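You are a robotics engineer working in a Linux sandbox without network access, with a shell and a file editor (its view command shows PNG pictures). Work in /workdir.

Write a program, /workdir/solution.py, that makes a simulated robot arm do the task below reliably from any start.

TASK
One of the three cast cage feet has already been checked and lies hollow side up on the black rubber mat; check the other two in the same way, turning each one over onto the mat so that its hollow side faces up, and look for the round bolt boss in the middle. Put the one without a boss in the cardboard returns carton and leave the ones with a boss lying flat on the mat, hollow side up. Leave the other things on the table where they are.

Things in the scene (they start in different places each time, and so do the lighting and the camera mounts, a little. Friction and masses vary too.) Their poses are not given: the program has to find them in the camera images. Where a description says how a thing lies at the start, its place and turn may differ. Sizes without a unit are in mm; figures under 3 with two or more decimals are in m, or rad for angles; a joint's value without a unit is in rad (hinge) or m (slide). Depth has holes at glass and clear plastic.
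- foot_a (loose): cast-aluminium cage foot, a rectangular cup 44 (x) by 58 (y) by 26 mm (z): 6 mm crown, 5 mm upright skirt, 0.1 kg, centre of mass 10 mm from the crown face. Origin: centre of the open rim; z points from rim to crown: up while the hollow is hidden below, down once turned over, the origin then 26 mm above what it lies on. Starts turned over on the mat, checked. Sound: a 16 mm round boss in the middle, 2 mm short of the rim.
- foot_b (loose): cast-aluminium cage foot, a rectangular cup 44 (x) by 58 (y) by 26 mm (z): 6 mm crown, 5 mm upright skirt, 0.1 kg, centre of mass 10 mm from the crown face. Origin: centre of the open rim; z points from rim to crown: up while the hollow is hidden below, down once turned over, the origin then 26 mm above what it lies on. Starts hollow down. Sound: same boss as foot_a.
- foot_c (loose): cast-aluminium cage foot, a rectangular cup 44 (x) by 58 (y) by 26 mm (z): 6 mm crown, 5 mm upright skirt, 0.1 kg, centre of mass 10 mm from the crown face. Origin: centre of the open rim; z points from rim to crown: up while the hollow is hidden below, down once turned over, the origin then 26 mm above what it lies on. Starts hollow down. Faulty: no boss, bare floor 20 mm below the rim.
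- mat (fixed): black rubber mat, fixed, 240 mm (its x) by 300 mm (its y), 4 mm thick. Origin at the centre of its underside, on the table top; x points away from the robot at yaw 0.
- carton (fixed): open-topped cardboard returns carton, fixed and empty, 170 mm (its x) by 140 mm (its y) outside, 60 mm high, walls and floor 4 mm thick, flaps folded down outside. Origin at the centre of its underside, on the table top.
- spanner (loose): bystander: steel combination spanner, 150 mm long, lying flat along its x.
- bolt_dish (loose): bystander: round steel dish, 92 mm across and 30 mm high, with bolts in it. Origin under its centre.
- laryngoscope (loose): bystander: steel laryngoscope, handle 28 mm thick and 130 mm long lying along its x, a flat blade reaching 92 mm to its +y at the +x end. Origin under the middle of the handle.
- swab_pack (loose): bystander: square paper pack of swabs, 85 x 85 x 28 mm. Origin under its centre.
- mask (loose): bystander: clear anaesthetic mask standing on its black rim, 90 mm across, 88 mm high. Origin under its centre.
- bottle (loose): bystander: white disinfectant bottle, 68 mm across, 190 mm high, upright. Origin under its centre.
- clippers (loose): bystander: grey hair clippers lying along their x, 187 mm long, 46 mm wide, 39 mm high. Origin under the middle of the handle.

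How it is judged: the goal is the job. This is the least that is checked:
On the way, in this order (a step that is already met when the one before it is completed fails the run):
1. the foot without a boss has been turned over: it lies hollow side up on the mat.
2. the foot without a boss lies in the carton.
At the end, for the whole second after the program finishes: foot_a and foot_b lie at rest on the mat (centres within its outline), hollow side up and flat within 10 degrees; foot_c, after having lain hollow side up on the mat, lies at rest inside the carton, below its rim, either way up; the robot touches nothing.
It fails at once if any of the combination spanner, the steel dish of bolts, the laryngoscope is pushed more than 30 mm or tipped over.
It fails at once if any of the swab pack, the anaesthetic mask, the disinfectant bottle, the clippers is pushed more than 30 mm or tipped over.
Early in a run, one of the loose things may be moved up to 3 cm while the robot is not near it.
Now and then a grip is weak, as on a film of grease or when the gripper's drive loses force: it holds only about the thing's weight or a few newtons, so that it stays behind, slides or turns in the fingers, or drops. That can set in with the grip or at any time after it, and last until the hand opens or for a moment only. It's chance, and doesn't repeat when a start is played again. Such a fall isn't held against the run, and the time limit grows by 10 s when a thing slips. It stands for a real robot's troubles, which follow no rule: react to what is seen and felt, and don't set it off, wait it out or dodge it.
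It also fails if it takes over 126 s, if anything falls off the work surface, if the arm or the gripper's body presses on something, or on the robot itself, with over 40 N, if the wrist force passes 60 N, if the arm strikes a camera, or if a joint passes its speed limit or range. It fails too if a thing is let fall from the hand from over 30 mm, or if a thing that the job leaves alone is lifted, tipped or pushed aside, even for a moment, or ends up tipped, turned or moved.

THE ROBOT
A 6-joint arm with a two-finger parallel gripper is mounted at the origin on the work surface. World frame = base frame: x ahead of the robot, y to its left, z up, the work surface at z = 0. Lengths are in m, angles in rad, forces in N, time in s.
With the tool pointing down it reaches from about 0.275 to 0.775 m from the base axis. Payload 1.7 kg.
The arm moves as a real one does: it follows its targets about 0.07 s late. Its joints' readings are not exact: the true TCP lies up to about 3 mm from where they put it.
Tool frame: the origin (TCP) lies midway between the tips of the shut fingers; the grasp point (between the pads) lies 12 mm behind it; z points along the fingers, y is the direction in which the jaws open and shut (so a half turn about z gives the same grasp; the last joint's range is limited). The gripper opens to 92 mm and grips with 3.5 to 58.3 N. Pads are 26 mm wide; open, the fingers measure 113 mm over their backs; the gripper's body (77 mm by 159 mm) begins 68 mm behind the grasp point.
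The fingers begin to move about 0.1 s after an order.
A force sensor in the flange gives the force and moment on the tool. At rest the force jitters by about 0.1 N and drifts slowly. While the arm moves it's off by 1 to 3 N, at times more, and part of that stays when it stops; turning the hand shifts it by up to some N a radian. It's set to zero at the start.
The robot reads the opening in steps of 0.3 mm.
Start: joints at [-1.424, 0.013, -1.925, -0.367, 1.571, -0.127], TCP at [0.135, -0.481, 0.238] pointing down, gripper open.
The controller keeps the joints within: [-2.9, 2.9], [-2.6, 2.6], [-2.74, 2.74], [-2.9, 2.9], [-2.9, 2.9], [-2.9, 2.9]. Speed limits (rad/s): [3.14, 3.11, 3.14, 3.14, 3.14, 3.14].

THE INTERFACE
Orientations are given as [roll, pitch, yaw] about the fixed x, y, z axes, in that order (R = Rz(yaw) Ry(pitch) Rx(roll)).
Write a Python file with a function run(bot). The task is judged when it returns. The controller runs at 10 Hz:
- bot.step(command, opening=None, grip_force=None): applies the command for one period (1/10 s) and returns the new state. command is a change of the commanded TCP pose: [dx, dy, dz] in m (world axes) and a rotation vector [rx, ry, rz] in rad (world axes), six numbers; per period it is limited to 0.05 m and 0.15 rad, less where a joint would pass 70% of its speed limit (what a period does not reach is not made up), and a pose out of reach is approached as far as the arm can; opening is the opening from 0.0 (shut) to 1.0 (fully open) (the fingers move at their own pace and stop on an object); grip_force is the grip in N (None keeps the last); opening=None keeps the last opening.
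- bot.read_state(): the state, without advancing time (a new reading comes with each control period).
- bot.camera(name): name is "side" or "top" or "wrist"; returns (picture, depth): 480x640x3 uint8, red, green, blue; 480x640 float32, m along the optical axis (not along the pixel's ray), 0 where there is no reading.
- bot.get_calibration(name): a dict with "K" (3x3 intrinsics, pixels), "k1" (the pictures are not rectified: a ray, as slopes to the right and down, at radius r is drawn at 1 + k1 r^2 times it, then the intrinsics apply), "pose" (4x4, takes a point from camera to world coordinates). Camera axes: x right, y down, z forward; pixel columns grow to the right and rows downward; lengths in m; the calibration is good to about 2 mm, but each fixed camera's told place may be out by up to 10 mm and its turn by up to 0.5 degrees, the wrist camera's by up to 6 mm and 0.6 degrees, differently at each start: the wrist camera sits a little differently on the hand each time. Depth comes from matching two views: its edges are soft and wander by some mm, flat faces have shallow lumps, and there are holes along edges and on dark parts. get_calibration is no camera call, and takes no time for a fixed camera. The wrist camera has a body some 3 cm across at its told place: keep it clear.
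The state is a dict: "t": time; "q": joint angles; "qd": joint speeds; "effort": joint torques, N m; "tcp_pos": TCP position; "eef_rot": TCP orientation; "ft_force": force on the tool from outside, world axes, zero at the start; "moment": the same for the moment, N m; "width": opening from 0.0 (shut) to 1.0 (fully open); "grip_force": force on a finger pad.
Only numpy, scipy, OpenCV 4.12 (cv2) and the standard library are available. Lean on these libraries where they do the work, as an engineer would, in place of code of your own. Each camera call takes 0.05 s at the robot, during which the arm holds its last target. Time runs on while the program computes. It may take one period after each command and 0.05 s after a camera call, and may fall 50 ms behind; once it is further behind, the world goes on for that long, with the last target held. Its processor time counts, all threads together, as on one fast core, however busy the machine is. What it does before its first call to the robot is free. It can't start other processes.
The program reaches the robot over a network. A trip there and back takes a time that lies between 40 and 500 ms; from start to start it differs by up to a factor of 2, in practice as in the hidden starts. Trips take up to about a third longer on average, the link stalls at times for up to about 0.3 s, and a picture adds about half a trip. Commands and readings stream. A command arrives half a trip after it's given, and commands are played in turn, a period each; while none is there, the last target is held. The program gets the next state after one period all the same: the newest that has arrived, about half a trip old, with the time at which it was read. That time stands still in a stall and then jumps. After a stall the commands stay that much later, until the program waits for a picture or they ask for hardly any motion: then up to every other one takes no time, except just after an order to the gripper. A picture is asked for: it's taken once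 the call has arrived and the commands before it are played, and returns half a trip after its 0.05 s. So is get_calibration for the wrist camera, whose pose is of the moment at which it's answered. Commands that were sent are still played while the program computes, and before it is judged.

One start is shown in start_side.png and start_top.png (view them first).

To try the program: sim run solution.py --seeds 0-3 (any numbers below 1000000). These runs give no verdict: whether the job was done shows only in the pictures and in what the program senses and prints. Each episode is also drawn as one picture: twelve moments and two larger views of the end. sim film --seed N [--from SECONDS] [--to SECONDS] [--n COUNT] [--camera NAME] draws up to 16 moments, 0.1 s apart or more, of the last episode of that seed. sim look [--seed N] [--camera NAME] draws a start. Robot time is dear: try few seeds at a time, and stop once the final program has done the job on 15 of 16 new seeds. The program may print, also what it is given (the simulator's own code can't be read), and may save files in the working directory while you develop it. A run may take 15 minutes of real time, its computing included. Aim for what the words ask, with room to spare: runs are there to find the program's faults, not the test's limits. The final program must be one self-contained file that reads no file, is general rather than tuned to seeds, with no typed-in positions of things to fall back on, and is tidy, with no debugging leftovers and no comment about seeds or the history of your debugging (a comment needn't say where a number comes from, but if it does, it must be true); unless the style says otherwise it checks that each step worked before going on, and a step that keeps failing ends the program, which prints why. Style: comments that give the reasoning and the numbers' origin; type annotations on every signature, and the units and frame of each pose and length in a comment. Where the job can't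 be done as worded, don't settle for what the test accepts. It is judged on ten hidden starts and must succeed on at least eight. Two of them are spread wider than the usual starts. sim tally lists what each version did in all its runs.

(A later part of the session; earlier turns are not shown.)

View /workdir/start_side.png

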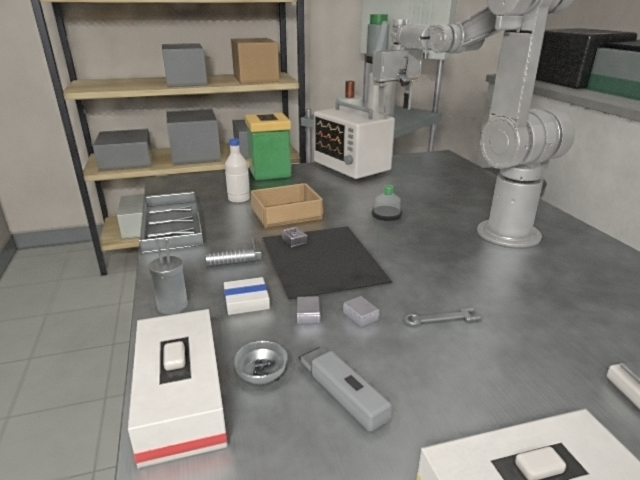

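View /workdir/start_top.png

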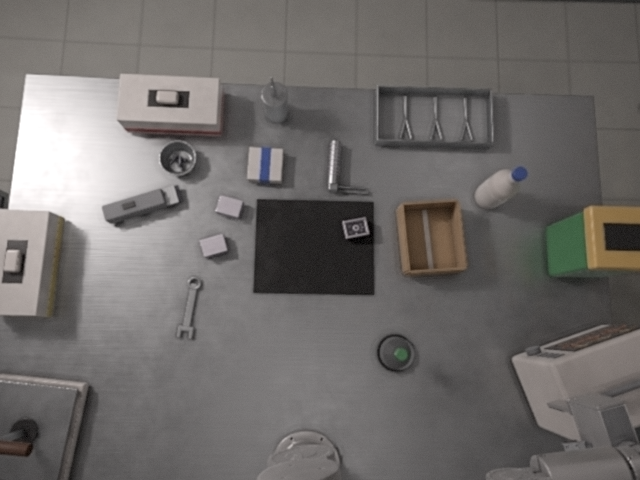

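```bash
cd /workdir; cat > solution.py <<'E'
"""Turn two cage feet over onto the mat, and put the one without a boss in the carton.

The hand cannot get under a foot, so a foot is turned in two quarter turns: it is picked with the
hand leaning 45 degrees one way and set down with the hand leaning 45 degrees the other way. Every
move is chosen from a fresh wrist picture of how the foot lies, so the same loop that does the job
also recovers from a foot that stayed behind, turned in the fingers or fell.

Conventions. Lengths are in m, angles in rad, forces in N, times in s. Positions are in the world
frame (= base frame, table top at z = 0) unless a comment says otherwise.
  transform: 4x4 matrix from the named frame to the world frame.
  hand pose: [x, y, z, yaw, tilt] of the grasp point, world frame. Yaw is the heading of the tool's
      x axis (the camera's side) and is not wrapped, as the last joint cannot turn full circle.
      Tilt is about the jaw axis: 0 points down, above 0 the hand leans towards the camera's side.
  hand frame: the tool frame moved to the grasp point.
  foot frame: the task's foot frame moved to the middle of the foot's box (z from rim to crown).
"""
from __future__ import annotations

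import itertools
from dataclasses import dataclass
from typing import Any, Iterator

import cv2
import numpy as np
from scipy.optimize import least_squares
from scipy.spatial.transform import Rotation

Array = np.ndarray

# The things, in m, from the task's description.
FOOT_HALF = np.array([0.022, 0.029, 0.013])  # half sizes along the foot frame's axes
SKIRT, CROWN = 0.005, 0.006  # wall thicknesses
BOSS_RADIUS, BOSS_SETBACK = 0.008, 0.002
MAT_SIZE, CARTON_SIZE = (0.240, 0.300), (0.140, 0.170)  # shorter side first
PAD = 0.004  # thickness of the mat, and of the carton's floor
CARTON_RIM, MASK_HEIGHT = 0.060, 0.088

# The hand, in m, from the task's description.
MAX_GAP, TIP_LENGTH, PAD_HALF_WIDTH, FINGER_THICKNESS = 0.092, 0.012, 0.013, 0.0105
BODY_HALF, BODY_START = (0.0385, 0.0795), 0.068
CAMERA_RADIUS = 0.015
# From the grasp point back to the pads' rear edge: measured in wrist pictures, against the table.
PAD_REAR = 0.0352
# The arm, in m: fitted to logged joint angles and tool poses, to better than 0.1 mm.
SHOULDER, UPPER_ARM, FOREARM, SIDE_STEP, WRIST_LINK, WRIST_TO_TCP = 0.2596, 0.3156, 0.3135, 0.0632, 0.1994, 0.224
LINK_RADIUS = 0.05  # generous guess at the wrist's housings, from pictures

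LEAN = np.pi / 4  # half of a quarter turn
# Grasp point above the support. At 45 degrees a pad's corner hangs (12 + 13) mm * sin 45 = 17.7 mm
# below the grasp point; 23 mm leaves 5 mm, more than the 3 mm the joint readings can be out by.
GRASP_HEIGHT = 0.023
RELEASE_GAP = 0.0015  # under the foot when the fingers open: small, so a foot on edge stays up
# A foot weighs 1 N. At 16 N a pad it is held well, yet if it meets the mat early it slides in the
# fingers (2 * 16 N at a friction of 1) long before the wrist's 60 N limit.
GRIP_FORCE = 16.0
LOOK_HEIGHT = 0.17  # of the grasp point: the picture then covers a foot and the hand's room round it
FREE_SPEED, CARRY_SPEED, NEAR_SPEED = 0.35, 0.22, 0.09  # m/s
TURN_SPEED, JOINT_SPEED = 1.2, 1.7  # rad/s; the controller clips at 1.5 and 2.17, and does not catch up
PERIOD = 0.1
MAX_MOVES = 8  # a foot needs two to four moves; the rest is for slips


class Failure(Exception):
    """A step cannot be done; the message says why."""


class Slipped(Exception):
    """The fingers no longer hold the foot."""


# ---------------------------------------------------------------------------------------- geometry

def transform(rotation: Array, position: Array) -> Array:
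    """4x4 transform from a 3x3 rotation and a position in m."""
    result = np.eye(4)
    result[:3, :3], result[:3, 3] = rotation, position
    return result


def apply(frame: Array, points: Array) -> Array:
    """Take points (..., 3), in m, through a transform."""
    return points @ frame[:3, :3].T + frame[:3, 3]


def wrap(angle: Array | float) -> Array | float:
    """The same angle within -pi..pi."""
    return (angle + np.pi) % (2 * np.pi) - np.pi


def azimuth(xy: Array) -> float:
    """Heading of a horizontal vector, or of a world position as seen from the base."""
    return float(np.arctan2(xy[1], xy[0]))


def heading(yaw: float) -> Array:
    """Horizontal unit vector, world axes."""
    return np.array([np.cos(yaw), np.sin(yaw), 0.0])


def hand_rotation(poses: Array) -> Array:
    """Rotation matrix, hand to world, of one hand pose or of each in a stack."""
    return Rotation.from_euler("ZY", poses[..., 3:5]).as_matrix() * [1, -1, -1]


def hand_frame(pose: Array) -> Array:
    """Transform of the hand frame at a hand pose."""
    return transform(hand_rotation(pose), pose[:3])


def raised(pose: Array, height: float) -> Array:
    """A hand pose moved up by height, in m."""
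    return pose + [0, 0, height, 0, 0]


def box_points(low: Array, high: Array, spacing: float) -> Array:
    """Points on the surface of an axis-aligned box, at most spacing apart; in m, in the box's frame."""
    axes = [np.linspace(a, b, int(np.ceil((b - a) / spacing)) + 1) for a, b in zip(low, high)]
    grid = np.stack(np.meshgrid(*axes), -1).reshape(-1, 3)
    return grid[(np.isclose(grid, low) | np.isclose(grid, high)).any(1)]


def box_distance(points: Array, half: Array) -> Array:
    """Signed distance, in m, from a box centred on the points' origin; negative inside."""
    excess = np.abs(points) - half
    return np.linalg.norm(np.maximum(excess, 0), axis=-1) + np.minimum(excess.max(-1), 0)


def disc(radius: int) -> Array:
    """Round structuring element; radius in pixels or cells."""
    return cv2.getStructuringElement(cv2.MORPH_ELLIPSE, (2 * radius + 1, 2 * radius + 1))


def blobs(mask: Array, min_pixels: int) -> Iterator[Array]:
    """The mask's connected parts that are large enough, each as a mask."""
    count, labels, stats, _ = cv2.connectedComponentsWithStats(mask.astype(np.uint8))
    for label in range(1, count):
        if stats[label, cv2.CC_STAT_AREA] >= min_pixels:
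            yield labels == label


@dataclass
class Rect:
    """A rectangle on the table: centre (m, world xy), sides (m, shorter first), heading of the shorter."""
    centre: Array
    size: Array
    yaw: float

    @staticmethod
    def around(points: Array) -> Rect:
        """The smallest rectangle round world points, seen from above."""
        centre, size, degrees = cv2.minAreaRect(np.ascontiguousarray(points[:, :2], np.float32))
        yaw = np.radians(degrees) + (np.pi / 2 if size[0] > size[1] else 0.0)
        return Rect(np.array(centre), np.sort(size), yaw)

    def axes(self) -> Array:
        """Directions of the shorter and the longer side, as rows; world xy."""
        return np.array([heading(self.yaw)[:2], heading(self.yaw + np.pi / 2)[:2]])

    def inset(self, points: Array) -> Array:
        """How far, in m, world points lie inside the outline; negative outside."""
        local = np.abs((points[..., :2] - self.centre) @ self.axes().T)
        return np.minimum(self.size[0] / 2 - local[..., 0], self.size[1] / 2 - local[..., 1])

    def misfit(self, size: Any) -> float:
        """Largest difference, in m, from the given sides."""
        return float(np.abs(self.size - size).max())


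# ----------------------------------------------------------------------------------------- the arm

def arm_posture(poses: Array) -> tuple[Array, Array, Array]:
    """Closed-form inverse kinematics, elbow up, for a stack of hand poses.

    Returns the joint angles, points along the wrist's links (m, world) and whether each is usable.
    """
    rotation = hand_rotation(poses)
    pointing = rotation[:, :, 2]
    wrist = poses[:, :3] - (WRIST_TO_TCP - TIP_LENGTH) * pointing
    radius = np.maximum(np.hypot(wrist[:, 0], wrist[:, 1]), SIDE_STEP)
    q1 = np.arctan2(wrist[:, 1], wrist[:, 0]) - np.arcsin(SIDE_STEP / radius)
    local = Rotation.from_euler("z", -q1[:, None]).as_matrix() @ rotation
    pitch = np.arctan2(-local[:, 2, 2], local[:, 0, 2])  # of the link from joint 4, from upright
    q5 = np.arccos(-local[:, 1, 2])
    upright_q6 = q1 - poses[:, 3]  # exact with the hand pointing down; picks the branch otherwise
    q6 = upright_q6 + wrap(np.arctan2(-local[:, 1, 0], -local[:, 1, 1]) - upright_q6)
    out = np.sqrt(radius ** 2 - SIDE_STEP ** 2) - WRIST_LINK * np.sin(pitch)  # joint 4, in the arm's plane
    up = wrist[:, 2] - WRIST_LINK * np.cos(pitch) - SHOULDER
    bend = np.arccos(np.clip((out ** 2 + up ** 2 - UPPER_ARM ** 2 - FOREARM ** 2) / (2 * UPPER_ARM * FOREARM), -1, 1))
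    q2 = np.arctan2(out, up) - np.arctan2(FOREARM * np.sin(bend), UPPER_ARM + FOREARM * np.cos(bend))
    joints = np.column_stack([q1, q2, -bend, pitch - q2 - bend, q5, q6])
    # Inside the joint limits, short of a straight elbow or wrist, and with joint 4 off the column.
    usable = ((np.abs(joints) < [2.8, 2.5, 2.68, 2.8, 2.6, 2.8]).all(1)
              & (bend > 0.3) & (q5 > 0.55) & (out > 0.13) & (pitch > 1.1))
    joint4 = np.column_stack([out * np.cos(q1), out * np.sin(q1), up + SHOULDER])
    side = SIDE_STEP * np.column_stack([-np.sin(q1), np.cos(q1), np.zeros_like(q1)])
    links = [joint4 - side / 2, joint4, wrist + 0.04 * pointing, wrist - 0.04 * pointing]
    links += [wrist + share * (joint4 + side - wrist) for share in np.linspace(0, 1, 5)]
    return joints, np.stack(links, 1), usable


def line(start: Array, end: Array) -> Array:
    """Hand poses from start to end, at most 1 cm and 0.07 rad apart."""
    change = end - start
    count = max(np.linalg.norm(change[:3]) / 0.01, np.abs(change[3:]).max() / 0.07)
    return np.linspace(start, end, int(count) + 2)


def trajectory(waypoints: list[Array], speed: float) -> Array:
    """Hand poses one period apart through the waypoints, within the speed limits (speed in m/s)."""
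    dense = np.vstack([waypoints[0]] + [line(a, b)[1:] for a, b in zip(waypoints, waypoints[1:])])
    change = np.diff(dense, axis=0)
    durations = np.max([np.linalg.norm(change[:, :3], axis=1) / speed,
                        np.linalg.norm(change[:, 3:], axis=1) / TURN_SPEED,
                        np.abs(np.diff(arm_posture(dense)[0], axis=0)).max(1) / JOINT_SPEED], axis=0)
    times = np.r_[0, np.cumsum(durations + 1e-6)]
    ticks = np.linspace(0, times[-1], int(times[-1] / PERIOD) + 2)
    # A short moving average eases the start and the stop and rounds the corners.
    window = np.array([1, 2, 2, 1]) / 6
    return np.column_stack([np.convolve(np.pad(np.interp(ticks, times, column), 3, "edge"), window, "valid")
                            for column in dense.T])[1:]


class Arm:
    """Streams hand poses and gripper orders to the robot."""

    def __init__(self, bot: Any) -> None:
        self.bot = bot
        self.state = bot.read_state()
        self.commanded = self.measured()  # transform of the hand frame, in the joint readings' terms
        self.pose = np.r_[self.commanded[:3, 3], self.state["eef_rot"][2], 0.0]  # last hand pose sent
        self.gap = MAX_GAP  # ordered distance between the pads, m
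        self.held: float | None = None  # width of what should be in the fingers, m
        self.height_error = 0.0  # joint readings' height minus the true one, m; the pictures tell it

    def measured(self) -> Array:
        """Transform of the hand frame according to the newest joint readings."""
        rotation = Rotation.from_euler("xyz", self.state["eef_rot"]).as_matrix()
        return transform(rotation, self.state["tcp_pos"] - TIP_LENGTH * rotation[:, 2])

    def step(self, pose: Array) -> None:
        """Command a hand pose for one period. Raises Slipped if the fingers have closed on nothing."""
        target = hand_frame(raised(pose, self.height_error))
        shift = (target - self.commanded) @ [0, 0, TIP_LENGTH, 1]
        turn = Rotation.from_matrix(target[:3, :3] @ self.commanded[:3, :3].T).as_rotvec()
        self.state = self.bot.step(np.r_[shift[:3], turn], self.gap / MAX_GAP, GRIP_FORCE)
        self.commanded, self.pose = target, pose
        if self.held is not None and self.state["width"] * MAX_GAP < self.held - 0.008:
            raise Slipped("the fingers closed on nothing")

    def follow(self, poses: Array) -> None:
        """Play a trajectory of hand poses."""
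        for pose in poses:
            self.step(pose)

    def hold(self, periods: int) -> None:
        """Stay where the hand is."""
        self.follow(np.tile(self.pose, (periods, 1)))

    def grip(self, width: float) -> None:
        """Close on something of this width, in m, and wait until the readings confirm it."""
        self.gap = 0.0
        for _ in range(20):  # 2 s: the closing, the slowest trip and a stall
            self.hold(1)
            gap = self.state["width"] * MAX_GAP
            if gap < width - 0.008:
                break
            if gap < width + 0.004 and self.state["grip_force"] > 1.0:
                self.held = width
                return
        raise Slipped("the fingers did not close on the foot")

    def release(self, gap: float) -> None:
        """Open to gap, in m. Orders are played in turn, so three periods cover the fingers' travel."""
        self.held, self.gap = None, gap
        self.hold(3)

    def wrist_depth(self) -> Array:
        """Wrist depth picture (m) with the arm at rest, and joint readings to go with it."""
        self.hold(2)  # the arm runs 0.07 s behind its targets
        depth = self.bot.camera("wrist")[1]
        self.state = self.bot.read_state()
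        return depth


# -------------------------------------------------------------------------------------- perception

def pixel_rays(calibration: dict[str, Any]) -> Array:
    """Each pixel's ray, (480, 640, 3) in the camera frame, scaled to a depth of 1."""
    pixels = np.stack(np.meshgrid(np.arange(640.0), np.arange(480.0)), -1).reshape(-1, 1, 2)
    slopes = cv2.undistortPoints(pixels, calibration["K"], np.array([calibration["k1"], 0, 0, 0]))
    return np.dstack([slopes.reshape(480, 640, 2), np.ones((480, 640))])


def levelled(camera: Array, points: Array, floor: Array, pivot: Array, bands: tuple[float, ...]) -> tuple[Array, float]:
    """Correct a camera's transform so that the table it sees is level and at z = 0.

    points are in m, world frame as the camera has it; floor is the height expected under each.
    The camera is turned about pivot (m, world). bands are the narrowing inlier distances, in m.
    Also returns by how much, in m, the table was seen too high.
    """
    design = np.column_stack([points[:, :2] - pivot[:2], np.ones(len(points))])
    heights, plane = points[:, 2] - floor, np.zeros(3)
    for band in bands:
        near = np.abs(heights - design @ plane) < band
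        if near.sum() < 200:
            raise Failure("too little of the table is in the picture")
        plane = np.linalg.lstsq(design[near], heights[near], rcond=None)[0]
    turn = Rotation.from_rotvec([-plane[1], plane[0], 0]).as_matrix()
    return transform(turn, pivot - turn @ pivot - [0, 0, plane[2]]) @ camera, float(plane[2])


def densest(values: Array) -> float:
    """Where values, in m, bunch: a face's position among the stray points from its soft edges."""
    if len(values) < 30:
        raise Failure("the wrist camera does not see the fingers")
    values = np.sort(values)
    ends = np.searchsorted(values, values + 0.0015)
    first = int(np.argmax(ends - np.arange(len(values))))
    return float(values[first:ends[first]].mean())


def corrected_mount(mount: Array, rays: Array, depth: Array) -> Array:
    """Correct the wrist camera's told transform to the hand frame, from a picture of the open fingers.

    The told place may be 6 mm out, and a quarter turn makes a sideways error into one of height.
    The fingers' sides fix x, the pads' faces y and the pads' rear edge z.
    """
    x, y, z = apply(mount, rays[depth > 0] * depth[depth > 0, None]).T
    beside_pads = (z > -0.030) & (z < -0.008) & (np.abs(np.abs(y) - 0.05) < 0.015) & (np.abs(x) < 0.03)
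    side = np.mean([densest(x[beside_pads & (sign * y > 0)]) for sign in (-1, 1)])
    across = (x < side - 0.003) & (x > side - 0.020)
    left, right = (densest(y[beside_pads & across & (sign * y > 0)]) for sign in (-1, 1))
    rear = densest(z[across & (np.abs(z + PAD_REAR) < 0.018) & (np.abs(y - right - 0.0014) < 0.0006)])
    error = np.array([side - PAD_HALF_WIDTH, (left + right) / 2, rear + PAD_REAR])
    if np.abs(error).max() > 0.013:
        raise Failure("the fingers are not where the wrist camera should see them")
    return transform(np.eye(3), -error) @ mount


@dataclass
class View:
    """A wrist picture as points: in m, world frame, one a pixel."""
    points: Array
    valid: Array  # pixels with a reading that is not of the gripper
    crisp: Array  # of those, the ones not smeared across an edge
    eye: Array  # the camera's position


def crisp_pixels(depth: Array) -> Array:
    """Pixels on a face less than about 70 degrees to the camera; steeper ones are mostly edge smear."""
    return (depth > 0) & (cv2.morphologyEx(depth, cv2.MORPH_GRADIENT, np.ones((3, 3))) < 0.014 * depth)


def foot_distance(points: Array) -> Array:
    """Distance, in m, of points in the foot frame from a foot's surface, with or without a boss."""
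    hollow_half = FOOT_HALF - [SKIRT, SKIRT, 0]
    cup = np.maximum(box_distance(points, FOOT_HALF), -box_distance(points + [0, 0, CROWN], hollow_half))
    boss = np.maximum(np.hypot(points[:, 0], points[:, 1]) - BOSS_RADIUS,
                      np.abs(points[:, 2]) - (FOOT_HALF[2] - BOSS_SETBACK))
    return np.where(np.abs(boss) < np.abs(cup), boss, cup)


def fit_foot(points: Array, guess: Array, freedoms: Array) -> tuple[Array, float]:
    """Fit the foot's shape to points (m), from a guess at the transform from the foot to their frame.

    Each row of freedoms is a permitted motion: a shift (m) and a turn about the foot's middle (rad).
    Returns the transform and the mean distance left, in m.
    """
    points = points[::len(points) // 400 + 1]

    def moved(amounts: Array) -> Array:
        motion = amounts @ freedoms
        return transform(Rotation.from_rotvec(motion[3:]).as_matrix() @ guess[:3, :3], guess[:3, 3] + motion[:3])

    def residuals(amounts: Array) -> Array:
        frame = moved(amounts)
        # In mm. The faint pull towards the guess settles directions that the points leave open.
        return np.r_[1000 * foot_distance((points - frame[:3, 3]) @ frame[:3, :3]), 0.3 * amounts]

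    fit = least_squares(residuals, np.zeros(len(freedoms)), loss="soft_l1", max_nfev=15, ftol=1e-3)
    return moved(fit.x), float(np.abs(fit.fun[:len(points)]).mean() / 1000)


ALL_FREEDOMS = np.diag([0.001] * 3 + [0.03] * 3)  # 0.03 rad moves a foot's edge by about 1 mm
JAW_FREEDOMS = ALL_FREEDOMS[[0, 2, 4]]  # hand frame: what flat pads leave free
FIT_LIMIT = 0.0016  # mean distance, m, above which the points are not a foot in that pose


@dataclass
class Foot:
    """A foot at rest."""
    frame: Array  # transform of the foot frame

    @property
    def centre(self) -> Array:
        """The middle of its box: m, world."""
        return self.frame[:3, 3]

    @property
    def upright_axis(self) -> int:
        """Which of its axes is nearest to upright."""
        return int(np.argmax(np.abs(self.frame[2, :3])))

    @property
    def height(self) -> float:
        """Its size along that axis, m."""
        return float(2 * FOOT_HALF[self.upright_axis])

    @property
    def hollow_up(self) -> bool:
        """Whether it is hollow side up and flat within 6 degrees (the task allows 10)."""
        return bool(self.frame[2, 2] < -np.cos(np.radians(6)))

    def half_extent(self, direction: Array) -> float:
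        """Half its size, in m, along a world direction."""
        return float(np.abs(direction @ self.frame[:3, :3]) @ FOOT_HALF)

    def has_boss(self, view: View) -> bool:
        """Look into the hollow: the middle is 2 mm below the rim with a boss and 20 mm without."""
        local = apply(np.linalg.inv(self.frame), view.points[view.valid])
        middle = local[np.hypot(local[:, 0], local[:, 1]) < BOSS_RADIUS - 0.002]
        if len(middle) < 20:
            raise Failure("the middle of the foot cannot be seen")
        return bool(np.median(middle[:, 2]) + FOOT_HALF[2] < 0.011)


def foot_from_blob(view: View, blob: Array) -> Foot | None:
    """The foot that a raised patch of pixels shows, if it is one."""
    points = view.points[blob & view.valid]
    top = np.percentile(points[:, 2], 90)
    outline = Rect.around(points[points[:, 2] > top - 0.009])
    upright = int(np.argmin(np.abs(2 * FOOT_HALF + PAD / 2 - top)))
    short, long = sorted((axis for axis in range(3) if axis != upright), key=lambda axis: FOOT_HALF[axis])
    surface = view.points[blob & view.crisp]
    if outline.misfit(2 * FOOT_HALF[[short, long]]) > 0.012 or len(surface) < 100:
        return None
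    rotation = np.zeros((3, 3))
    rotation[:, short], rotation[:, long], rotation[2, upright] = heading(outline.yaw), heading(outline.yaw + np.pi / 2), 1
    rotation[:, 0] *= np.linalg.det(rotation)
    centre = np.r_[outline.centre, top - FOOT_HALF[upright]]
    # The outline leaves open which way the hollow faces. Try both, on all that is seen within the box.
    seen = view.points[view.crisp]
    seen = seen[(np.abs(seen[:, :2] - centre[:2]) < 0.05).all(1)]
    inside = (box_distance((seen - centre) @ rotation, FOOT_HALF) < 0.003) & (seen[:, 2] > top - 2 * FOOT_HALF[upright] + 0.003)
    frame, error = min((fit_foot(seen[inside], transform(rotation * flip, centre), ALL_FREEDOMS)
                        for flip in ([1, 1, 1], [-1, 1, -1])), key=lambda fit: fit[1])
    return Foot(frame) if error < FIT_LIMIT else None


def feet_in(view: View, near: Array, radius: float) -> list[Foot]:
    """The feet seen within radius (m) of a world position, nearest first."""
    # 18 mm is above the spanner and a hollow's floor, and below any foot's top.
    tall = cv2.morphologyEx(np.uint8(view.valid & (view.points[..., 2] > 0.018)), cv2.MORPH_CLOSE, disc(2))
    feet: list[Foot] = []
    # The second mask has thin parts removed, which frees a foot that touches a rim or a wall.
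    for mask in (tall, cv2.morphologyEx(tall, cv2.MORPH_OPEN, disc(9))):
        for blob in blobs(mask, 400):
            middle = view.points[blob & view.valid, :2].mean(0)
            known = any(np.linalg.norm(middle - foot.centre[:2]) < 0.025 for foot in feet)
            if not known and np.linalg.norm(middle - near[:2]) < radius and (foot := foot_from_blob(view, blob)):
                feet.append(foot)
    return sorted(feet, key=lambda foot: np.linalg.norm(foot.centre[:2] - near[:2]))


class Scene:
    """The table: mat, carton, rough places of the feet, and a height map for collision checks."""
    CELL = 0.004  # m
    ORIGIN = np.array([-0.2, -0.9])  # of the height map: m, world xy
    SHAPE = (300, 450)

    def __init__(self, picture: Array, depth: Array, calibration: dict[str, Any], hand: Array) -> None:
        """Read the top camera's picture, taken with the hand at the given position (m, world)."""
        rays, valid = pixel_rays(calibration), depth > 0
        local = rays * cv2.medianBlur(depth, 3)[..., None]
        told = calibration["pose"]
        camera, _ = levelled(told, apply(told, local[valid][::7]), np.zeros(1), told[:3, 3], (0.03, 0.015, 0.008, 0.006))
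        points = apply(camera, local)
        valid &= local[..., 2] > 0
        directions = rays @ camera[:3, :3].T
        on_table = camera[:3, 3] - directions * camera[2, 3] / directions[..., 2:]  # each ray at z = 0
        weight = cv2.GaussianBlur(np.float64(valid), (0, 0), 1.2)
        heights = cv2.GaussianBlur(points[..., 2] * valid, (0, 0), 1.2) / np.maximum(weight, 1e-6)

        grey = cv2.cvtColor(picture, cv2.COLOR_RGB2GRAY)
        self.mat, dark = self.find_mat(grey, heights, on_table)
        self.carton = self.find_carton(picture, points, valid)
        # The lumps in this camera's depth have a spread of 3 mm, so things begin at 13 mm.
        standing = valid & (heights > 0.013 + PAD * dark)
        self.foot_places = self.find_feet(standing, points, heights)

        along = np.clip(points[..., :2] @ hand[:2] / (hand[:2] @ hand[:2]), 0, 1)
        from_arm = np.linalg.norm(points[..., :2] - along[..., None] * hand[:2], axis=-1)
        arm = (from_arm < 0.15) & ((points[..., 2] > hand[2] - 0.02) | (np.linalg.norm(points[..., :2], axis=-1) < 0.15))
        standing &= cv2.dilate(np.uint8(arm & valid), disc(6)) == 0
        # Clear plastic leaves a wide hole in the depth: take it to be as tall as the mask.
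        holes = cv2.morphologyEx(np.uint8(~valid), cv2.MORPH_OPEN, disc(4)) > 0
        clear = on_table[holes & (self.mat.inset(on_table) < 0) & (self.carton.inset(on_table) < 0)]
        clear[:, 2] = MASK_HEIGHT
        # Thin rims read low from so far off, and the camera's told place may be 10 mm out.
        solid = points[standing]
        solid[:, 2] = np.maximum(solid[:, 2] + 0.003, 0.03)
        self.centres = self.ORIGIN + (np.stack(np.indices(self.SHAPE), -1) + 0.5) * self.CELL
        self.floor_map = self.floor(self.centres)
        self.heights = np.maximum(cv2.dilate(self.rasterised(np.vstack([solid, clear])), disc(2)), self.floor_map)
        self.grown: dict[int, Array] = {}

    @staticmethod
    def find_mat(grey: Array, heights: Array, on_table: Array) -> tuple[Rect, Array]:
        """The flat dark patch of the mat's size, and its pixels. The light varies, so try many levels."""
        found = []
        for level in range(25, 100, 7):
            dark = cv2.morphologyEx(np.uint8((grey < level) & (np.abs(heights) < 0.03)), cv2.MORPH_OPEN, disc(3))
            found += [(Rect.around(on_table[blob]), blob) for blob in blobs(dark, 5000)]
        best = min(found, key=lambda item: item[0].misfit(MAT_SIZE), default=None)
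        if best is None or best[0].misfit(MAT_SIZE) > 0.025:
            raise Failure("the mat is not to be seen")
        return Rect(best[0].centre, np.array(MAT_SIZE), best[0].yaw), best[1]

    @staticmethod
    def find_carton(picture: Array, points: Array, valid: Array) -> Rect:
        """The brown patch whose walls have the carton's outline; its flaps make that look wider."""
        hue, saturation, _ = cv2.split(cv2.cvtColor(picture, cv2.COLOR_RGB2HSV))
        brown = (hue >= 4) & (hue <= 24) & (saturation > 70) & (np.abs(points[..., 2] - 0.03) < 0.045)
        walls = valid & brown & (points[..., 2] > 0.03)
        outlines = [Rect.around(points[blob & walls])
                    for blob in blobs(cv2.morphologyEx(np.uint8(brown & valid), cv2.MORPH_CLOSE, disc(2)), 1500)
                    if (blob & walls).sum() > 200]
        best = min(outlines, key=lambda outline: outline.misfit(CARTON_SIZE), default=None)
        if best is None or best.misfit(CARTON_SIZE) > 0.045:
            raise Failure("the carton is not to be seen")
        return Rect(best.centre, np.array(CARTON_SIZE), best.yaw)

    @staticmethod
    def find_feet(standing: Array, points: Array, heights: Array) -> list[Array]:
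        """Places (m, world xy) of what is about a foot's size, likeliest first; the wrist camera decides."""
        found = []
        for blob in blobs(standing, 100):
            outline, top = Rect.around(points[blob]), np.percentile(heights[blob], 80)
            misfit = outline.misfit(2 * FOOT_HALF[:2]) + 2 * abs(top - 2 * FOOT_HALF[2])
            if misfit < 0.04 and top < 0.04:
                found.append((misfit, outline.centre))
        return [place for _, place in sorted(found, key=lambda item: item[0])]

    def floor(self, points: Array) -> Array:
        """Height, in m, of the bare support under world points."""
        return PAD * ((self.mat.inset(points) > 0) | (self.carton.inset(points) > 0))

    def cells(self, points: Array) -> tuple[Array, Array]:
        """Height map indices of world points."""
        index = np.clip(((points[..., :2] - self.ORIGIN) / self.CELL).astype(int), 0, np.array(self.SHAPE) - 1)
        return index[..., 0], index[..., 1]

    def rasterised(self, points: Array) -> Array:
        """Greatest height, in m, of the world points in each cell; -1 where there are none."""
        result = np.full(self.SHAPE, -1.0)
        np.maximum.at(result, self.cells(points), points[:, 2])
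        return result

    def update(self, view: View, leave_out: Foot | None) -> None:
        """Overwrite the height map with what a wrist picture shows, less the foot about to be picked."""
        points = view.points[::2, ::2][view.valid[::2, ::2]]
        points = points[np.linalg.norm(points - view.eye, axis=1) < 0.55]
        if leave_out is not None:
            # Rays through the foot (and the 4 mm of smear round it) are carried on to the floor.
            rays = (points - view.eye) @ leave_out.frame[:3, :3]
            eye = apply(np.linalg.inv(leave_out.frame), view.eye)
            near, far = (-np.copysign(FOOT_HALF + 0.004, rays) - eye) / rays, (np.copysign(FOOT_HALF + 0.004, rays) - eye) / rays
            through = (near.max(1) < far.min(1)) & (near.max(1) < 1.01)
            behind = view.eye + (points[through] - view.eye) * view.eye[2] / (view.eye[2] - points[through, 2:])
            points = np.vstack([points[~through], behind, points[through] * [1, 1, 0]])
        fresh = self.rasterised(points)
        seen = fresh > -0.5
        # Within 2.5 mm of the floor is the depth's noise. The mat's outline is known to about 12 mm.
        bare = np.where(self.mat.inset(self.centres) > -0.012, PAD, self.floor_map)
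        fresh = np.where(fresh < 0.0025, 0.0, np.where(fresh < bare + 0.0025, bare, fresh))
        self.heights[seen] = fresh[seen]
        self.grown.clear()

    def clears(self, points: Array, sideways: float, upward: float) -> bool:
        """Whether all world points keep these margins, in m, from everything in the height map."""
        radius = round(sideways / self.CELL)
        if radius not in self.grown:
            self.grown[radius] = cv2.dilate(np.float32(self.heights), disc(radius))
        return bool((points[..., 2] - upward > self.grown[radius][self.cells(points)]).all())

    def mat_spots(self, origin: Array) -> list[Array]:
        """Places (m, world xy) to set a foot down on the mat, best first, for one coming from origin."""
        room = cv2.distanceTransform(np.uint8(self.heights < 0.012), cv2.DIST_L2, 5)[::5, ::5] * self.CELL
        places = self.centres[::5, ::5]
        inset = self.mat.inset(places)
        # Room to topple comes first; then a short way, and not too near the limit of reach.
        score = (np.minimum(room, 0.085) + np.minimum(inset, 0.07) - 0.1 * np.linalg.norm(places - origin[:2], axis=-1)
                 - 0.3 * np.maximum(np.linalg.norm(places, axis=-1) - 0.6, 0))
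        usable = (inset > 0.05) & (room > 0.045)
        return list(places[usable][np.argsort(-score[usable])])


# ----------------------------------------------------------------------------------------- the job

@dataclass
class Move:
    """One pick and place."""
    pick: Array  # hand pose
    place: Array  # hand pose
    in_hand: Array  # transform from the foot frame to the hand frame
    width: float  # of the foot between the pads, m
    gap: float  # between the open pads, m
    to_carton: bool

    @property
    def approach(self) -> Array:
        """Hand pose before the pick. Set back when leaning, so that the camera sees a standing foot's face."""
        return raised(self.pick, 0.07) + np.r_[0.05 * np.sin(self.pick[4]) * heading(self.pick[3]), 0, 0]

    @property
    def hover(self) -> Array:
        """Hand pose before the placing, with the fingertips about level with the placed foot's top.

        A stop takes up to half a second to arrive. From here a foot that slips stays between the
        pads, and one that fell earlier is not yet under the fingers.
        """
        return raised(self.place, Foot(hand_frame(self.place) @ self.in_hand).height - 0.008)


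class Job:
    """Looks, plans and moves until each foot is where it belongs."""

    def __init__(self, bot: Any) -> None:
        self.arm = Arm(bot)
        picture, depth = bot.camera("top")
        self.scene = Scene(picture, depth, bot.get_calibration("top"), self.arm.pose[:3])
        calibration = bot.get_calibration("wrist")
        self.rays = pixel_rays(calibration)
        told = np.linalg.inv(self.arm.measured()) @ calibration["pose"]
        self.mount = corrected_mount(told, self.rays, bot.camera("wrist")[1])  # camera to hand frame
        # Sample points of the gripper's body and the camera: m, hand frame.
        self.body = np.vstack([
            box_points(np.r_[-np.array(BODY_HALF), -BODY_START - 0.09], np.r_[BODY_HALF, -BODY_START], 0.016),
            box_points(told[:3, 3] - CAMERA_RADIUS - 0.005, told[:3, 3] + CAMERA_RADIUS + 0.005, 0.016)])
        self.others: list[Array] = []  # places (m, world xy) of the feet not being handled

    # -- moving

    def is_free(self, poses: Array, gap: float, in_hand: Array | None = None, margin: float = 0.008) -> bool:
        """Whether the arm can take these hand poses, touching nothing; gap and sideways margin in m."""
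        _, links, usable = arm_posture(poses)
        if not usable.all():
            return False
        finger = box_points(np.array([-PAD_HALF_WIDTH, gap / 2, -BODY_START]),
                            np.array([PAD_HALF_WIDTH, gap / 2 + FINGER_THICKNESS, TIP_LENGTH]), 0.007)
        parts = [(np.vstack([finger, finger * [1, -1, 1]]), margin, 0.003), (self.body, margin + 0.004, 0.008)]
        if in_hand is not None:
            parts.append((apply(in_hand, box_points(-FOOT_HALF, FOOT_HALF, 0.012)), margin + 0.004, 0.006))
        to_world = hand_rotation(poses).transpose(0, 2, 1)
        return (self.scene.clears(links, LINK_RADIUS + margin, LINK_RADIUS)
                and all(self.scene.clears(points @ to_world + poses[:, None, :3], sideways, upward)
                        for points, sideways, upward in parts))

    def route(self, start: Array, goal: Array, gap: float, in_hand: Array | None = None, lowest: float = 0.0) -> Array | None:
        """Trajectory up, across and down, as low as is free but not below lowest (m).

        Over a height map, what is straight above a free pose is free too: only the crossing is checked.
        """
        speed = FREE_SPEED if in_hand is None else CARRY_SPEED
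        for extra in (0.0, 0.015, 0.03, 0.05, 0.08, 0.12, 0.17, 0.23):
            level = max(start[2], goal[2], lowest) + extra
            over_start, over_goal = raised(start, level - start[2]), raised(goal, level - goal[2])
            # The trajectory cuts the corners by some mm, so the crossing is checked a little low.
            crossing = raised(line(over_start, over_goal), -0.006)
            if self.is_free(crossing, gap, in_hand):
                return trajectory([start, over_start, over_goal, goal], speed)
        return None

    def travel(self, goal: Array, lowest: float = 0.0) -> None:
        """Take the empty hand to a hand pose."""
        path = self.route(self.arm.pose, goal, MAX_GAP, lowest=lowest)
        if path is None:
            raise Failure(f"there is no free way to {goal[:3].round(3)}")
        self.arm.follow(path)

    def go_above(self, place: Array, height: float = LOOK_HEIGHT, lowest: float = 0.0) -> None:
        """Point the hand down with place (m, world) in mid picture, halfway from camera to fingers."""
        facing = azimuth(place)
        present = np.clip(self.arm.pose[3] - azimuth(self.arm.pose), -2.0, 2.0)  # spares turning the wrist
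        for extra, yaw in itertools.product((0.0, 0.05, 0.1), facing + np.array([present, 0.0, 1.57, -1.57])):
            pose = np.r_[place[:2] - 0.035 * heading(yaw)[:2], height + extra, yaw, 0.0]
            if self.is_free(pose[None], MAX_GAP):
                self.travel(pose, lowest)
                return
        raise Failure(f"the hand cannot get above {place[:2].round(3)}")

    # -- looking

    def look(self) -> View:
        """A wrist picture from where the hand is, levelled on the table in it."""
        depth = cv2.medianBlur(self.arm.wrist_depth(), 3)
        hand = self.arm.measured()
        local = self.rays * depth[..., None]
        x, _, z = np.moveaxis(apply(self.mount, local), -1, 0)
        gripper = (depth > 0) & (np.abs(x) < 0.035) & (z < TIP_LENGTH + 0.003)
        valid = (depth > 0) & (cv2.dilate(np.uint8(gripper), disc(8)) == 0)
        sample = apply(hand @ self.mount, local[::5, ::5][(valid & (depth < 0.6))[::5, ::5]])
        sample = sample[np.abs(self.scene.mat.inset(sample)) > 0.015]  # near the edge, mat or table is unsure
        camera, error = levelled(hand @ self.mount, sample, self.scene.floor(sample), hand[:3, 3], (0.008, 0.004, 0.002, 0.0015))
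        self.arm.height_error = float(np.clip(error, -0.004, 0.004))
        return View(apply(camera, local), valid, valid & crisp_pixels(depth), camera[:3, 3])

    def spot(self, place: Array, radius: float) -> tuple[Foot, View] | None:
        """Look for the foot being handled within radius (m) of place (m, world)."""
        view = self.look()
        for foot in feet_in(view, place, radius):
            if all(np.linalg.norm(foot.centre[:2] - other) > 0.035 for other in self.others):
                return foot, view
        self.scene.update(view, None)
        return None

    def search(self, place: Array) -> tuple[Foot, View]:
        """Find a foot that is not where it was expected: look from higher up, in a ring round place."""
        self.arm.gap = MAX_GAP
        for offset in ((0, 0), (-0.1, 0), (0.1, 0), (0, 0.15), (0, -0.15)):
            try:
                self.go_above(place[:2] + offset, LOOK_HEIGHT + 0.04)
            except Failure:
                continue
            if seen := self.spot(place, 0.3):
                return seen
        raise Failure(f"a foot was lost near {place[:2].round(3)}")

    def foot_in_hand(self, move: Move) -> Array:
        """Measure the transform from the foot frame to the hand frame."""
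        depth = cv2.medianBlur(self.arm.wrist_depth(), 3)
        crisp = crisp_pixels(depth)
        points = apply(self.mount, self.rays[crisp] * depth[crisp, None])
        above_floor = apply(hand_frame(self.arm.pose), points)[:, 2] > PAD + 0.006
        points = points[above_floor & (np.abs(points[:, 1]) < move.width / 2 - 0.003)
                        & (np.hypot(points[:, 0], points[:, 2]) < 0.055)]
        if len(points) < 300:
            raise Slipped("the foot is not seen in the fingers")
        best, error = fit_foot(points, move.in_hand, JAW_FREEDOMS)
        if error > FIT_LIMIT / 2:  # it may have swung a long way round the jaw axis
            swings = (transform(Rotation.from_euler("y", angle).as_matrix(), np.zeros(3))
                      for angle in np.radians([-30, 30, -60, 60, -90, 90, -135, 135]))
            fits = [fit_foot(points, swing @ move.in_hand, JAW_FREEDOMS) for swing in swings]
            best, error = min([(best, 0.8 * error)] + fits, key=lambda fit: fit[1])
        return best

    # -- planning

    def picks(self, foot: Foot, turning: bool, slack: float, margin: float) -> list[tuple[Array, float]]:
        """Free hand poses to pick the foot with, best first, each with the foot's width (m) in the jaws.

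        The jaws open by slack (m) more than that. With turning, only those from which a quarter turn
        brings the hollow further up.
        """
        options = []
        for axis, sign in itertools.product((0, 1), (1, -1)):
            if axis == foot.upright_axis:
                continue
            facing = azimuth(foot.centre)
            yaw = facing + wrap(azimuth(sign * foot.frame[:2, axis]) + np.pi / 2 - facing)
            forward, width = heading(yaw), 2 * FOOT_HALF[axis]
            # A quarter turn takes the top to the front and the front to the bottom.
            crown = foot.frame[:3, 2]
            helps = -crown @ forward < crown[2] - 0.5
            if turning and not helps:
                continue
            # The front face becomes the bottom, so the grasp point keeps its height from that too.
            setback = max(GRASP_HEIGHT - foot.half_extent(forward), 0.0) if turning else 0.0
            pose = np.r_[foot.centre - setback * forward, yaw, -LEAN if turning else 0.0]
            pose[2] += max(GRASP_HEIGHT - foot.height / 2, 0.0)
            approach = Move(pose, pose, np.eye(4), width, width + slack, False).approach
            if self.is_free(line(approach, pose), width + slack, margin=margin):
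                # Little wrist travel, and rather across the long side: the foot then stands lower.
                cost = abs(yaw - self.arm.pose[3]) + abs(abs(yaw - facing) - np.pi / 2) + 0.8 * (axis == 0) + 2 * (not helps)
                options.append((cost, pose, width))
        return [(pose, width) for _, pose, width in sorted(options, key=lambda option: option[0])]

    def places(self, foot: Foot, pick: Array, to_carton: bool) -> Iterator[tuple[Array, float]]:
        """Candidate positions (m, world xy) and hand yaws to set the foot down with, best first."""
        if to_carton:
            carton = self.scene.carton
            facing = azimuth(carton.centre)
            yaws = facing + wrap(carton.yaw + np.arange(4) * np.pi / 2 - facing)
            for shift in ((0, 0), (-0.015, 0), (0.015, 0), (0, -0.025), (0, 0.025)):
                for yaw in sorted(yaws, key=lambda yaw: abs(yaw - pick[3])):
                    yield carton.centre + shift @ carton.axes(), yaw
            return
        # With the jaw axis towards the base the hand leans sideways, which keeps the wrist high and in reach.
        for spot in self.scene.mat_spots(foot.centre)[:40]:
            yaws = azimuth(spot) + np.outer([1, -1], np.pi / 2 + np.array([0, 0.3, -0.3])).ravel()
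            for yaw in sorted(yaws, key=lambda yaw: abs(yaw - pick[3]) + 1.2 * abs(abs(yaw - azimuth(spot)) - np.pi / 2)):
                yield spot, yaw

    @staticmethod
    def lowered(spot: Array, yaw: float, tilt: float, in_hand: Array) -> tuple[Array, float]:
        """Hand pose that sets the foot down at spot (m, world xy), on the mat or in the carton.

        Also returns how far, in m, the foot then falls: more when the fingertips would touch first.
        """
        foot = Foot(hand_frame(np.array([0, 0, 0, yaw, tilt])) @ in_hand)
        foot_depth = foot.half_extent(np.array([0, 0, 1.0])) - foot.centre[2]
        tip_depth = TIP_LENGTH * np.cos(tilt) + PAD_HALF_WIDTH * abs(np.sin(tilt))
        height = max(foot_depth + RELEASE_GAP, tip_depth + 0.004)
        return np.r_[spot - foot.centre[:2], PAD + height, yaw, tilt], height - foot_depth

    def plan(self, foot: Foot, to_carton: bool) -> Move:
        """The next move: a quarter turn if there is room for one, else a carry with the hand upright."""
        needs_turn = not to_carton and foot.frame[2, 2] > -0.7
        styles = [(True, 0.024, 0.008)] * needs_turn + [(False, 0.024, 0.008), (False, 0.014, 0.004), (False, 0.008, 0.0)]
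        for turning, slack, margin in styles:
            for pick, width in self.picks(foot, turning, slack, margin):
                in_hand = np.linalg.inv(hand_frame(pick)) @ foot.frame
                for spot, yaw in self.places(foot, pick, to_carton):
                    place, _ = self.lowered(spot, yaw, LEAN * turning, in_hand)
                    # A foot that is still to be turned needs room for the hand to lean both ways.
                    tilts = (-LEAN, 0.0, LEAN) if needs_turn else (0.0,)
                    poses = np.array([np.r_[place[:2], max(place[2], PAD + GRASP_HEIGHT), yaw, tilt] for tilt in tilts])
                    move = Move(pick, place, in_hand, width, width + slack, to_carton)
                    if self.is_free(poses, move.gap) and self.route(pick, move.hover, width, in_hand) is not None:
                        return move
        raise Failure(f"there is no room to move the foot at {foot.centre[:2].round(3)}")

    def final_pose(self, move: Move, in_hand: Array) -> Array:
        """The hand pose to let go at, given how the foot really sits in the fingers."""
        spot, yaw = (hand_frame(move.place) @ move.in_hand)[:2, 3], move.place[3]
        # The tilts at which a face is level lie a quarter turn apart.
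        side = in_hand[:3, 2]
        level = np.arctan2(-side[0], -side[2]) + np.arange(-3, 4) * np.pi / 2
        options = []
        for tilt in level[np.abs(level) < LEAN + 0.1]:
            pose, fall = self.lowered(spot, yaw, tilt, in_hand)
            if self.is_free(raised(pose, 0.001)[None], move.gap, margin=0.004):
                options.append((200 * fall + (hand_rotation(pose) @ side)[2], pose))
        if not options:
            return self.lowered(spot, yaw, move.place[4], in_hand)[0]
        return min(options, key=lambda option: option[0])[1]

    # -- doing

    def execute(self, move: Move) -> Array:
        """Pick and place. Returns the transform the foot should now have; raises Slipped if it was lost."""
        arm = self.arm
        arm.gap = move.gap
        arm.follow(trajectory([arm.pose, move.pick + 0.3 * (move.approach - move.pick), move.pick], 1.4 * NEAR_SPEED))
        arm.grip(move.width)
        arm.follow(self.route(move.pick, move.hover, move.width, move.in_hand))
        in_hand = self.foot_in_hand(move)
        place = self.final_pose(move, in_hand)
        waypoints = [arm.pose, place]
        if abs(place[4] - arm.pose[4]) > 0.15:  # it has turned in the fingers: level it in the air
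            level = max(arm.pose[2], place[2] + 0.02)
            waypoints[1:1] = [raised(arm.pose, level - arm.pose[2]), raised(place, level - place[2])]
        arm.follow(trajectory(waypoints, NEAR_SPEED))
        arm.hold(1)
        arm.release(move.gap)
        return hand_frame(place) @ in_hand

    def shift(self, move: Move) -> tuple[Foot, View]:
        """Make a move and see what came of it."""
        try:
            expected = Foot(self.execute(move))
        except Slipped as reason:
            print(f"{self.arm.state['t']:.1f} s: {reason}; looking for the foot")
            where = self.arm.measured()[:3, 3]
            self.arm.release(move.gap)
            self.arm.follow(trajectory([self.arm.pose, raised(self.arm.pose, 0.05)], FREE_SPEED))
            return self.search(where)
        if expected.frame[2, 2] > -0.7 and not move.to_carton:
            # Look from where the next quarter turn starts.
            pick = np.r_[expected.centre[:2], PAD + max(GRASP_HEIGHT, expected.height / 2), move.place[3], -LEAN]
            self.travel(Move(pick, pick, move.in_hand, move.width, move.gap, False).approach)
        else:
            self.go_above(expected.centre, LOOK_HEIGHT - 0.04)
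        return self.spot(expected.centre, 0.08) or self.search(expected.centre)

    def handle(self, foot: Foot, view: View) -> tuple[Foot, bool]:
        """Turn a foot over onto the mat and check it; if faulty, take it on to the carton.

        Returns how it finally lies, and whether it is sound.
        """
        faulty, moves, lined_up = False, 0, False
        while True:
            on_mat = self.scene.mat.inset(foot.centre) > 0.03
            if not faulty and foot.hollow_up and on_mat:
                offset = foot.centre - view.eye
                if np.hypot(*offset[:2]) > -0.3 * offset[2]:  # too slanting a view to see the floor
                    self.go_above(foot.centre, LOOK_HEIGHT - 0.04)
                    foot, view = self.spot(foot.centre, 0.04) or self.search(foot.centre)
                faulty = not foot.has_boss(view)
                print(f"{self.arm.state['t']:.1f} s: hollow side up on the mat, {'no boss' if faulty else 'boss present'}")
                if not faulty:
                    break
            fits = foot.height + PAD < CARTON_RIM  # on end it would reach above the rim
            if faulty and fits and self.scene.carton.inset(foot.centre) > 0 and foot.centre[2] < CARTON_RIM / 2:
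                print(f"{self.arm.state['t']:.1f} s: the faulty foot is in the carton")
                break
            if moves == MAX_MOVES:
                raise Failure(f"a foot is still not in its place after {moves} moves")
            self.scene.update(view, foot)
            move = self.plan(foot, faulty and fits)
            away = np.abs(move.approach - self.arm.pose)
            if away[:3].max() > 0.02 or away[3:].max() > 0.2:
                self.arm.gap = move.gap
                self.travel(move.approach)
                if not lined_up:  # look again from close by: the foot may have been moved meanwhile
                    lined_up = True
                    foot, view = self.spot(foot.centre, 0.05) or self.search(foot.centre)
                    continue
            foot, view = self.shift(move)
            moves, lined_up = moves + 1, False
        self.scene.update(view, None)
        return foot, not faulty

    def run(self) -> None:
        """Check both feet, then confirm that the two sound ones lie as they should."""
        mat = self.scene.mat
        # What lies on the mat comes last. Of the likeliest two elsewhere, the nearer goes first, so
        # that neither is carried over the other.
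        waiting = sorted(self.scene.foot_places, key=lambda place: mat.inset(place) > 0)
        waiting[:2] = sorted(waiting[:2], key=lambda place: (mat.inset(place) > 0, -mat.inset(place)))
        sound: list[Array] = []
        returned: list[Array] = []
        lowest = self.arm.pose[2] + 0.09  # the arm hid its own surroundings from the top camera
        while waiting and len(sound) + len(returned) < 3:
            place = waiting.pop(0)
            self.others = sound + returned + waiting
            self.arm.gap = MAX_GAP
            self.go_above(place, lowest=lowest)
            lowest = 0.0
            # It may have been moved by 3 cm, and the top camera may be out by 1.5 cm.
            if (seen := self.spot(place, 0.055)) is None:
                continue
            if mat.inset(seen[0].centre) > 0 and seen[0].hollow_up and seen[0].has_boss(seen[1]):
                foot, is_sound = seen[0], True  # the one that was checked already
            else:
                foot, is_sound = self.handle(*seen)
            (sound if is_sound else returned).append(foot.centre[:2])
        if (len(sound), len(returned)) != (2, 1):
            raise Failure(f"expected two sound feet and one faulty, but found {len(sound)} and {len(returned)}")
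        print(f"{self.arm.state['t']:.1f} s: done")


def run(bot: Any) -> None:
    """Do the job, or print why it cannot be done."""
    try:
        Job(bot).run()
    except Failure as reason:
        print(f"Stopped: {reason}")
E
cat > t1.py <<'E'
import pickle,glob,time,numpy as np,cv2
import solution as S
np.set_printoptions(precision=4,suppress=True,linewidth=160)
L,P=pickle.load(open('d/ex1.pkl','rb'))
out=[]
for f in sorted(glob.glob('d/s*.pkl')):
    Q=pickle.load(open(f,'rb'));n,im,d,c,s=Q[0];t=time.time()
    sc=S.Scene(im,d,c,np.array([.135,-.481,.25]));t=time.time()-t
    n,im,d,c,s=Q[1];R=S.Rotation.from_euler('xyz',s['eef_rot']).as_matrix();H=S.transform(R,s['tcp_pos']-.012*R[:,2]);told=np.linalg.inv(H)@c['pose']
    m=S.corrected_mount(told,S.pixel_rays(c),d)
    print(f,round(t,2),sc.mat.centre,sc.carton.centre,round(sc.carton.yaw,2),np.array(sc.foot_places).round(3).tolist(),(m-told)[:3,3])
    v=cv2.applyColorMap(np.uint8(np.clip(sc.heights/.2,0,1)**.5*255),cv2.COLORMAP_TURBO)[::-1,::-1];out.append(v)
cv2.imwrite('m.png',np.vstack([np.hstack(out[k:k+4]) for k in (0,4,8)]))
for l in L[::25]:
    s=l[2];R=S.Rotation.from_euler('xyz',s['eef_rot']).as_matrix()
    e=S.Rotation.from_matrix(R*[1,-1,-1]).as_euler('ZYX')
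    if abs(e[2])<1e-2: print(S.arm_posture(np.r_[s['tcp_pos']-.012*R[:,2],e[:2]][None])[0][0]-s['q'])
E
python3 t1.py
```

View /workdir/m.png

```text
d/s01.pkl 0.91 [ 0.5572 -0.1007] [ 0.4988 -0.3742] 1.45 [[0.474, 0.382], [0.49, 0.138], [0.53, -0.195]] [ 0.0056 -0.0003  0.0038]
d/s02.pkl 0.33 [0.6407 0.0346] [ 0.5856 -0.3116] 1.54 [[0.487, 0.231], [0.449, 0.096], [0.604, -0.064]] [0.0034 0.0045 0.0055]
d/s03.pkl 0.26 [ 0.5647 -0.1823] [ 0.517  -0.4524] 1.48 [[0.529, 0.421], [0.613, 0.135], [0.602, -0.294]] [0.0007 0.0003 0.0068]
d/s04.pkl 0.26 [ 0.4429 -0.0129] [ 0.4741 -0.2949] 1.47 [[0.503, 0.438], [0.476, 0.211], [0.474, -0.115]] [-0.0003  0.0002  0.    ]
d/s05.pkl 0.27 [ 0.5581 -0.1252] [ 0.3926 -0.4412] 1.66 [[0.575, 0.405], [0.455, 0.133], [0.592, -0.229]] [0.0013 0.0021 0.0056]
d/s06.pkl 0.27 [ 0.5738 -0.073 ] [ 0.4309 -0.3332] 1.47 [[0.554, 0.215], [0.416, 0.322], [0.521, -0.156]] [-0.0026 -0.0008  0.0012]
d/s07.pkl 0.27 [0.5685 0.0203] [ 0.5496 -0.3048] 1.56 [[0.529, 0.254], [0.421, 0.268], [0.587, -0.066], [0.714, 0.309]] [ 0.0012 -0.0014  0.0088]
d/s08.pkl 0.28 [ 0.4669 -0.0887] [ 0.524  -0.4958] 1.56 [[0.365, 0.321], [0.495, 0.219], [0.434, -0.18]] [0.0026 0.0026 0.0062]
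d/s09.pkl 0.27 [ 0.5813 -0.0476] [ 0.4927 -0.4687] 1.68 [[0.376, 0.288], [0.445, 0.404], [0.536, -0.155]] [ 0.0011 -0.0021  0.006 ]
d/s10.pkl 0.38 [ 0.4747 -0.1259] [ 0.4624 -0.4012] 1.65 [[0.541, 0.199], [0.48, 0.335], [0.465, -0.21]] [0.0045 0.0042 0.001 ]
d/s11.pkl 0.32 [ 0.588  -0.1736] [ 0.4611 -0.4553] 1.45 [[0.471, 0.088], [0.43, 0.234], [0.633, -0.277]] [ 0.0059 -0.0012  0.0024]
d/s12.pkl 0.28 [ 0.4847 -0.0839] [ 0.379  -0.3447] 1.45 [[0.536, 0.267], [0.443, 0.231], [0.528, -0.178]] [-0.0012  0.0009  0.0086]
[ 0.0002 -0.0001 -0.0002 -0.0001 -0.0002  0.0002]
[ 0.0001 -0.0001 -0.0002 -0.     -0.0001  0.0001]
[-0.0002 -0.0001 -0.0001  0.0001  0.0006 -0.0002]
[ 0.0012  0.0003  0.0009  0.0015 -0.0026  0.0012]
[ 0.     -0.     -0.      0.0001  0.0001  0.    ]
[ 0.     -0.     -0.0002 -0.0001  0.0001  0.    ]
[ 0.001  -0.0002 -0.0003 -0.0003 -0.0023  0.0007]
[-0.0026 -0.0003 -0.0005  0.0006  0.0061 -0.002 ]
```

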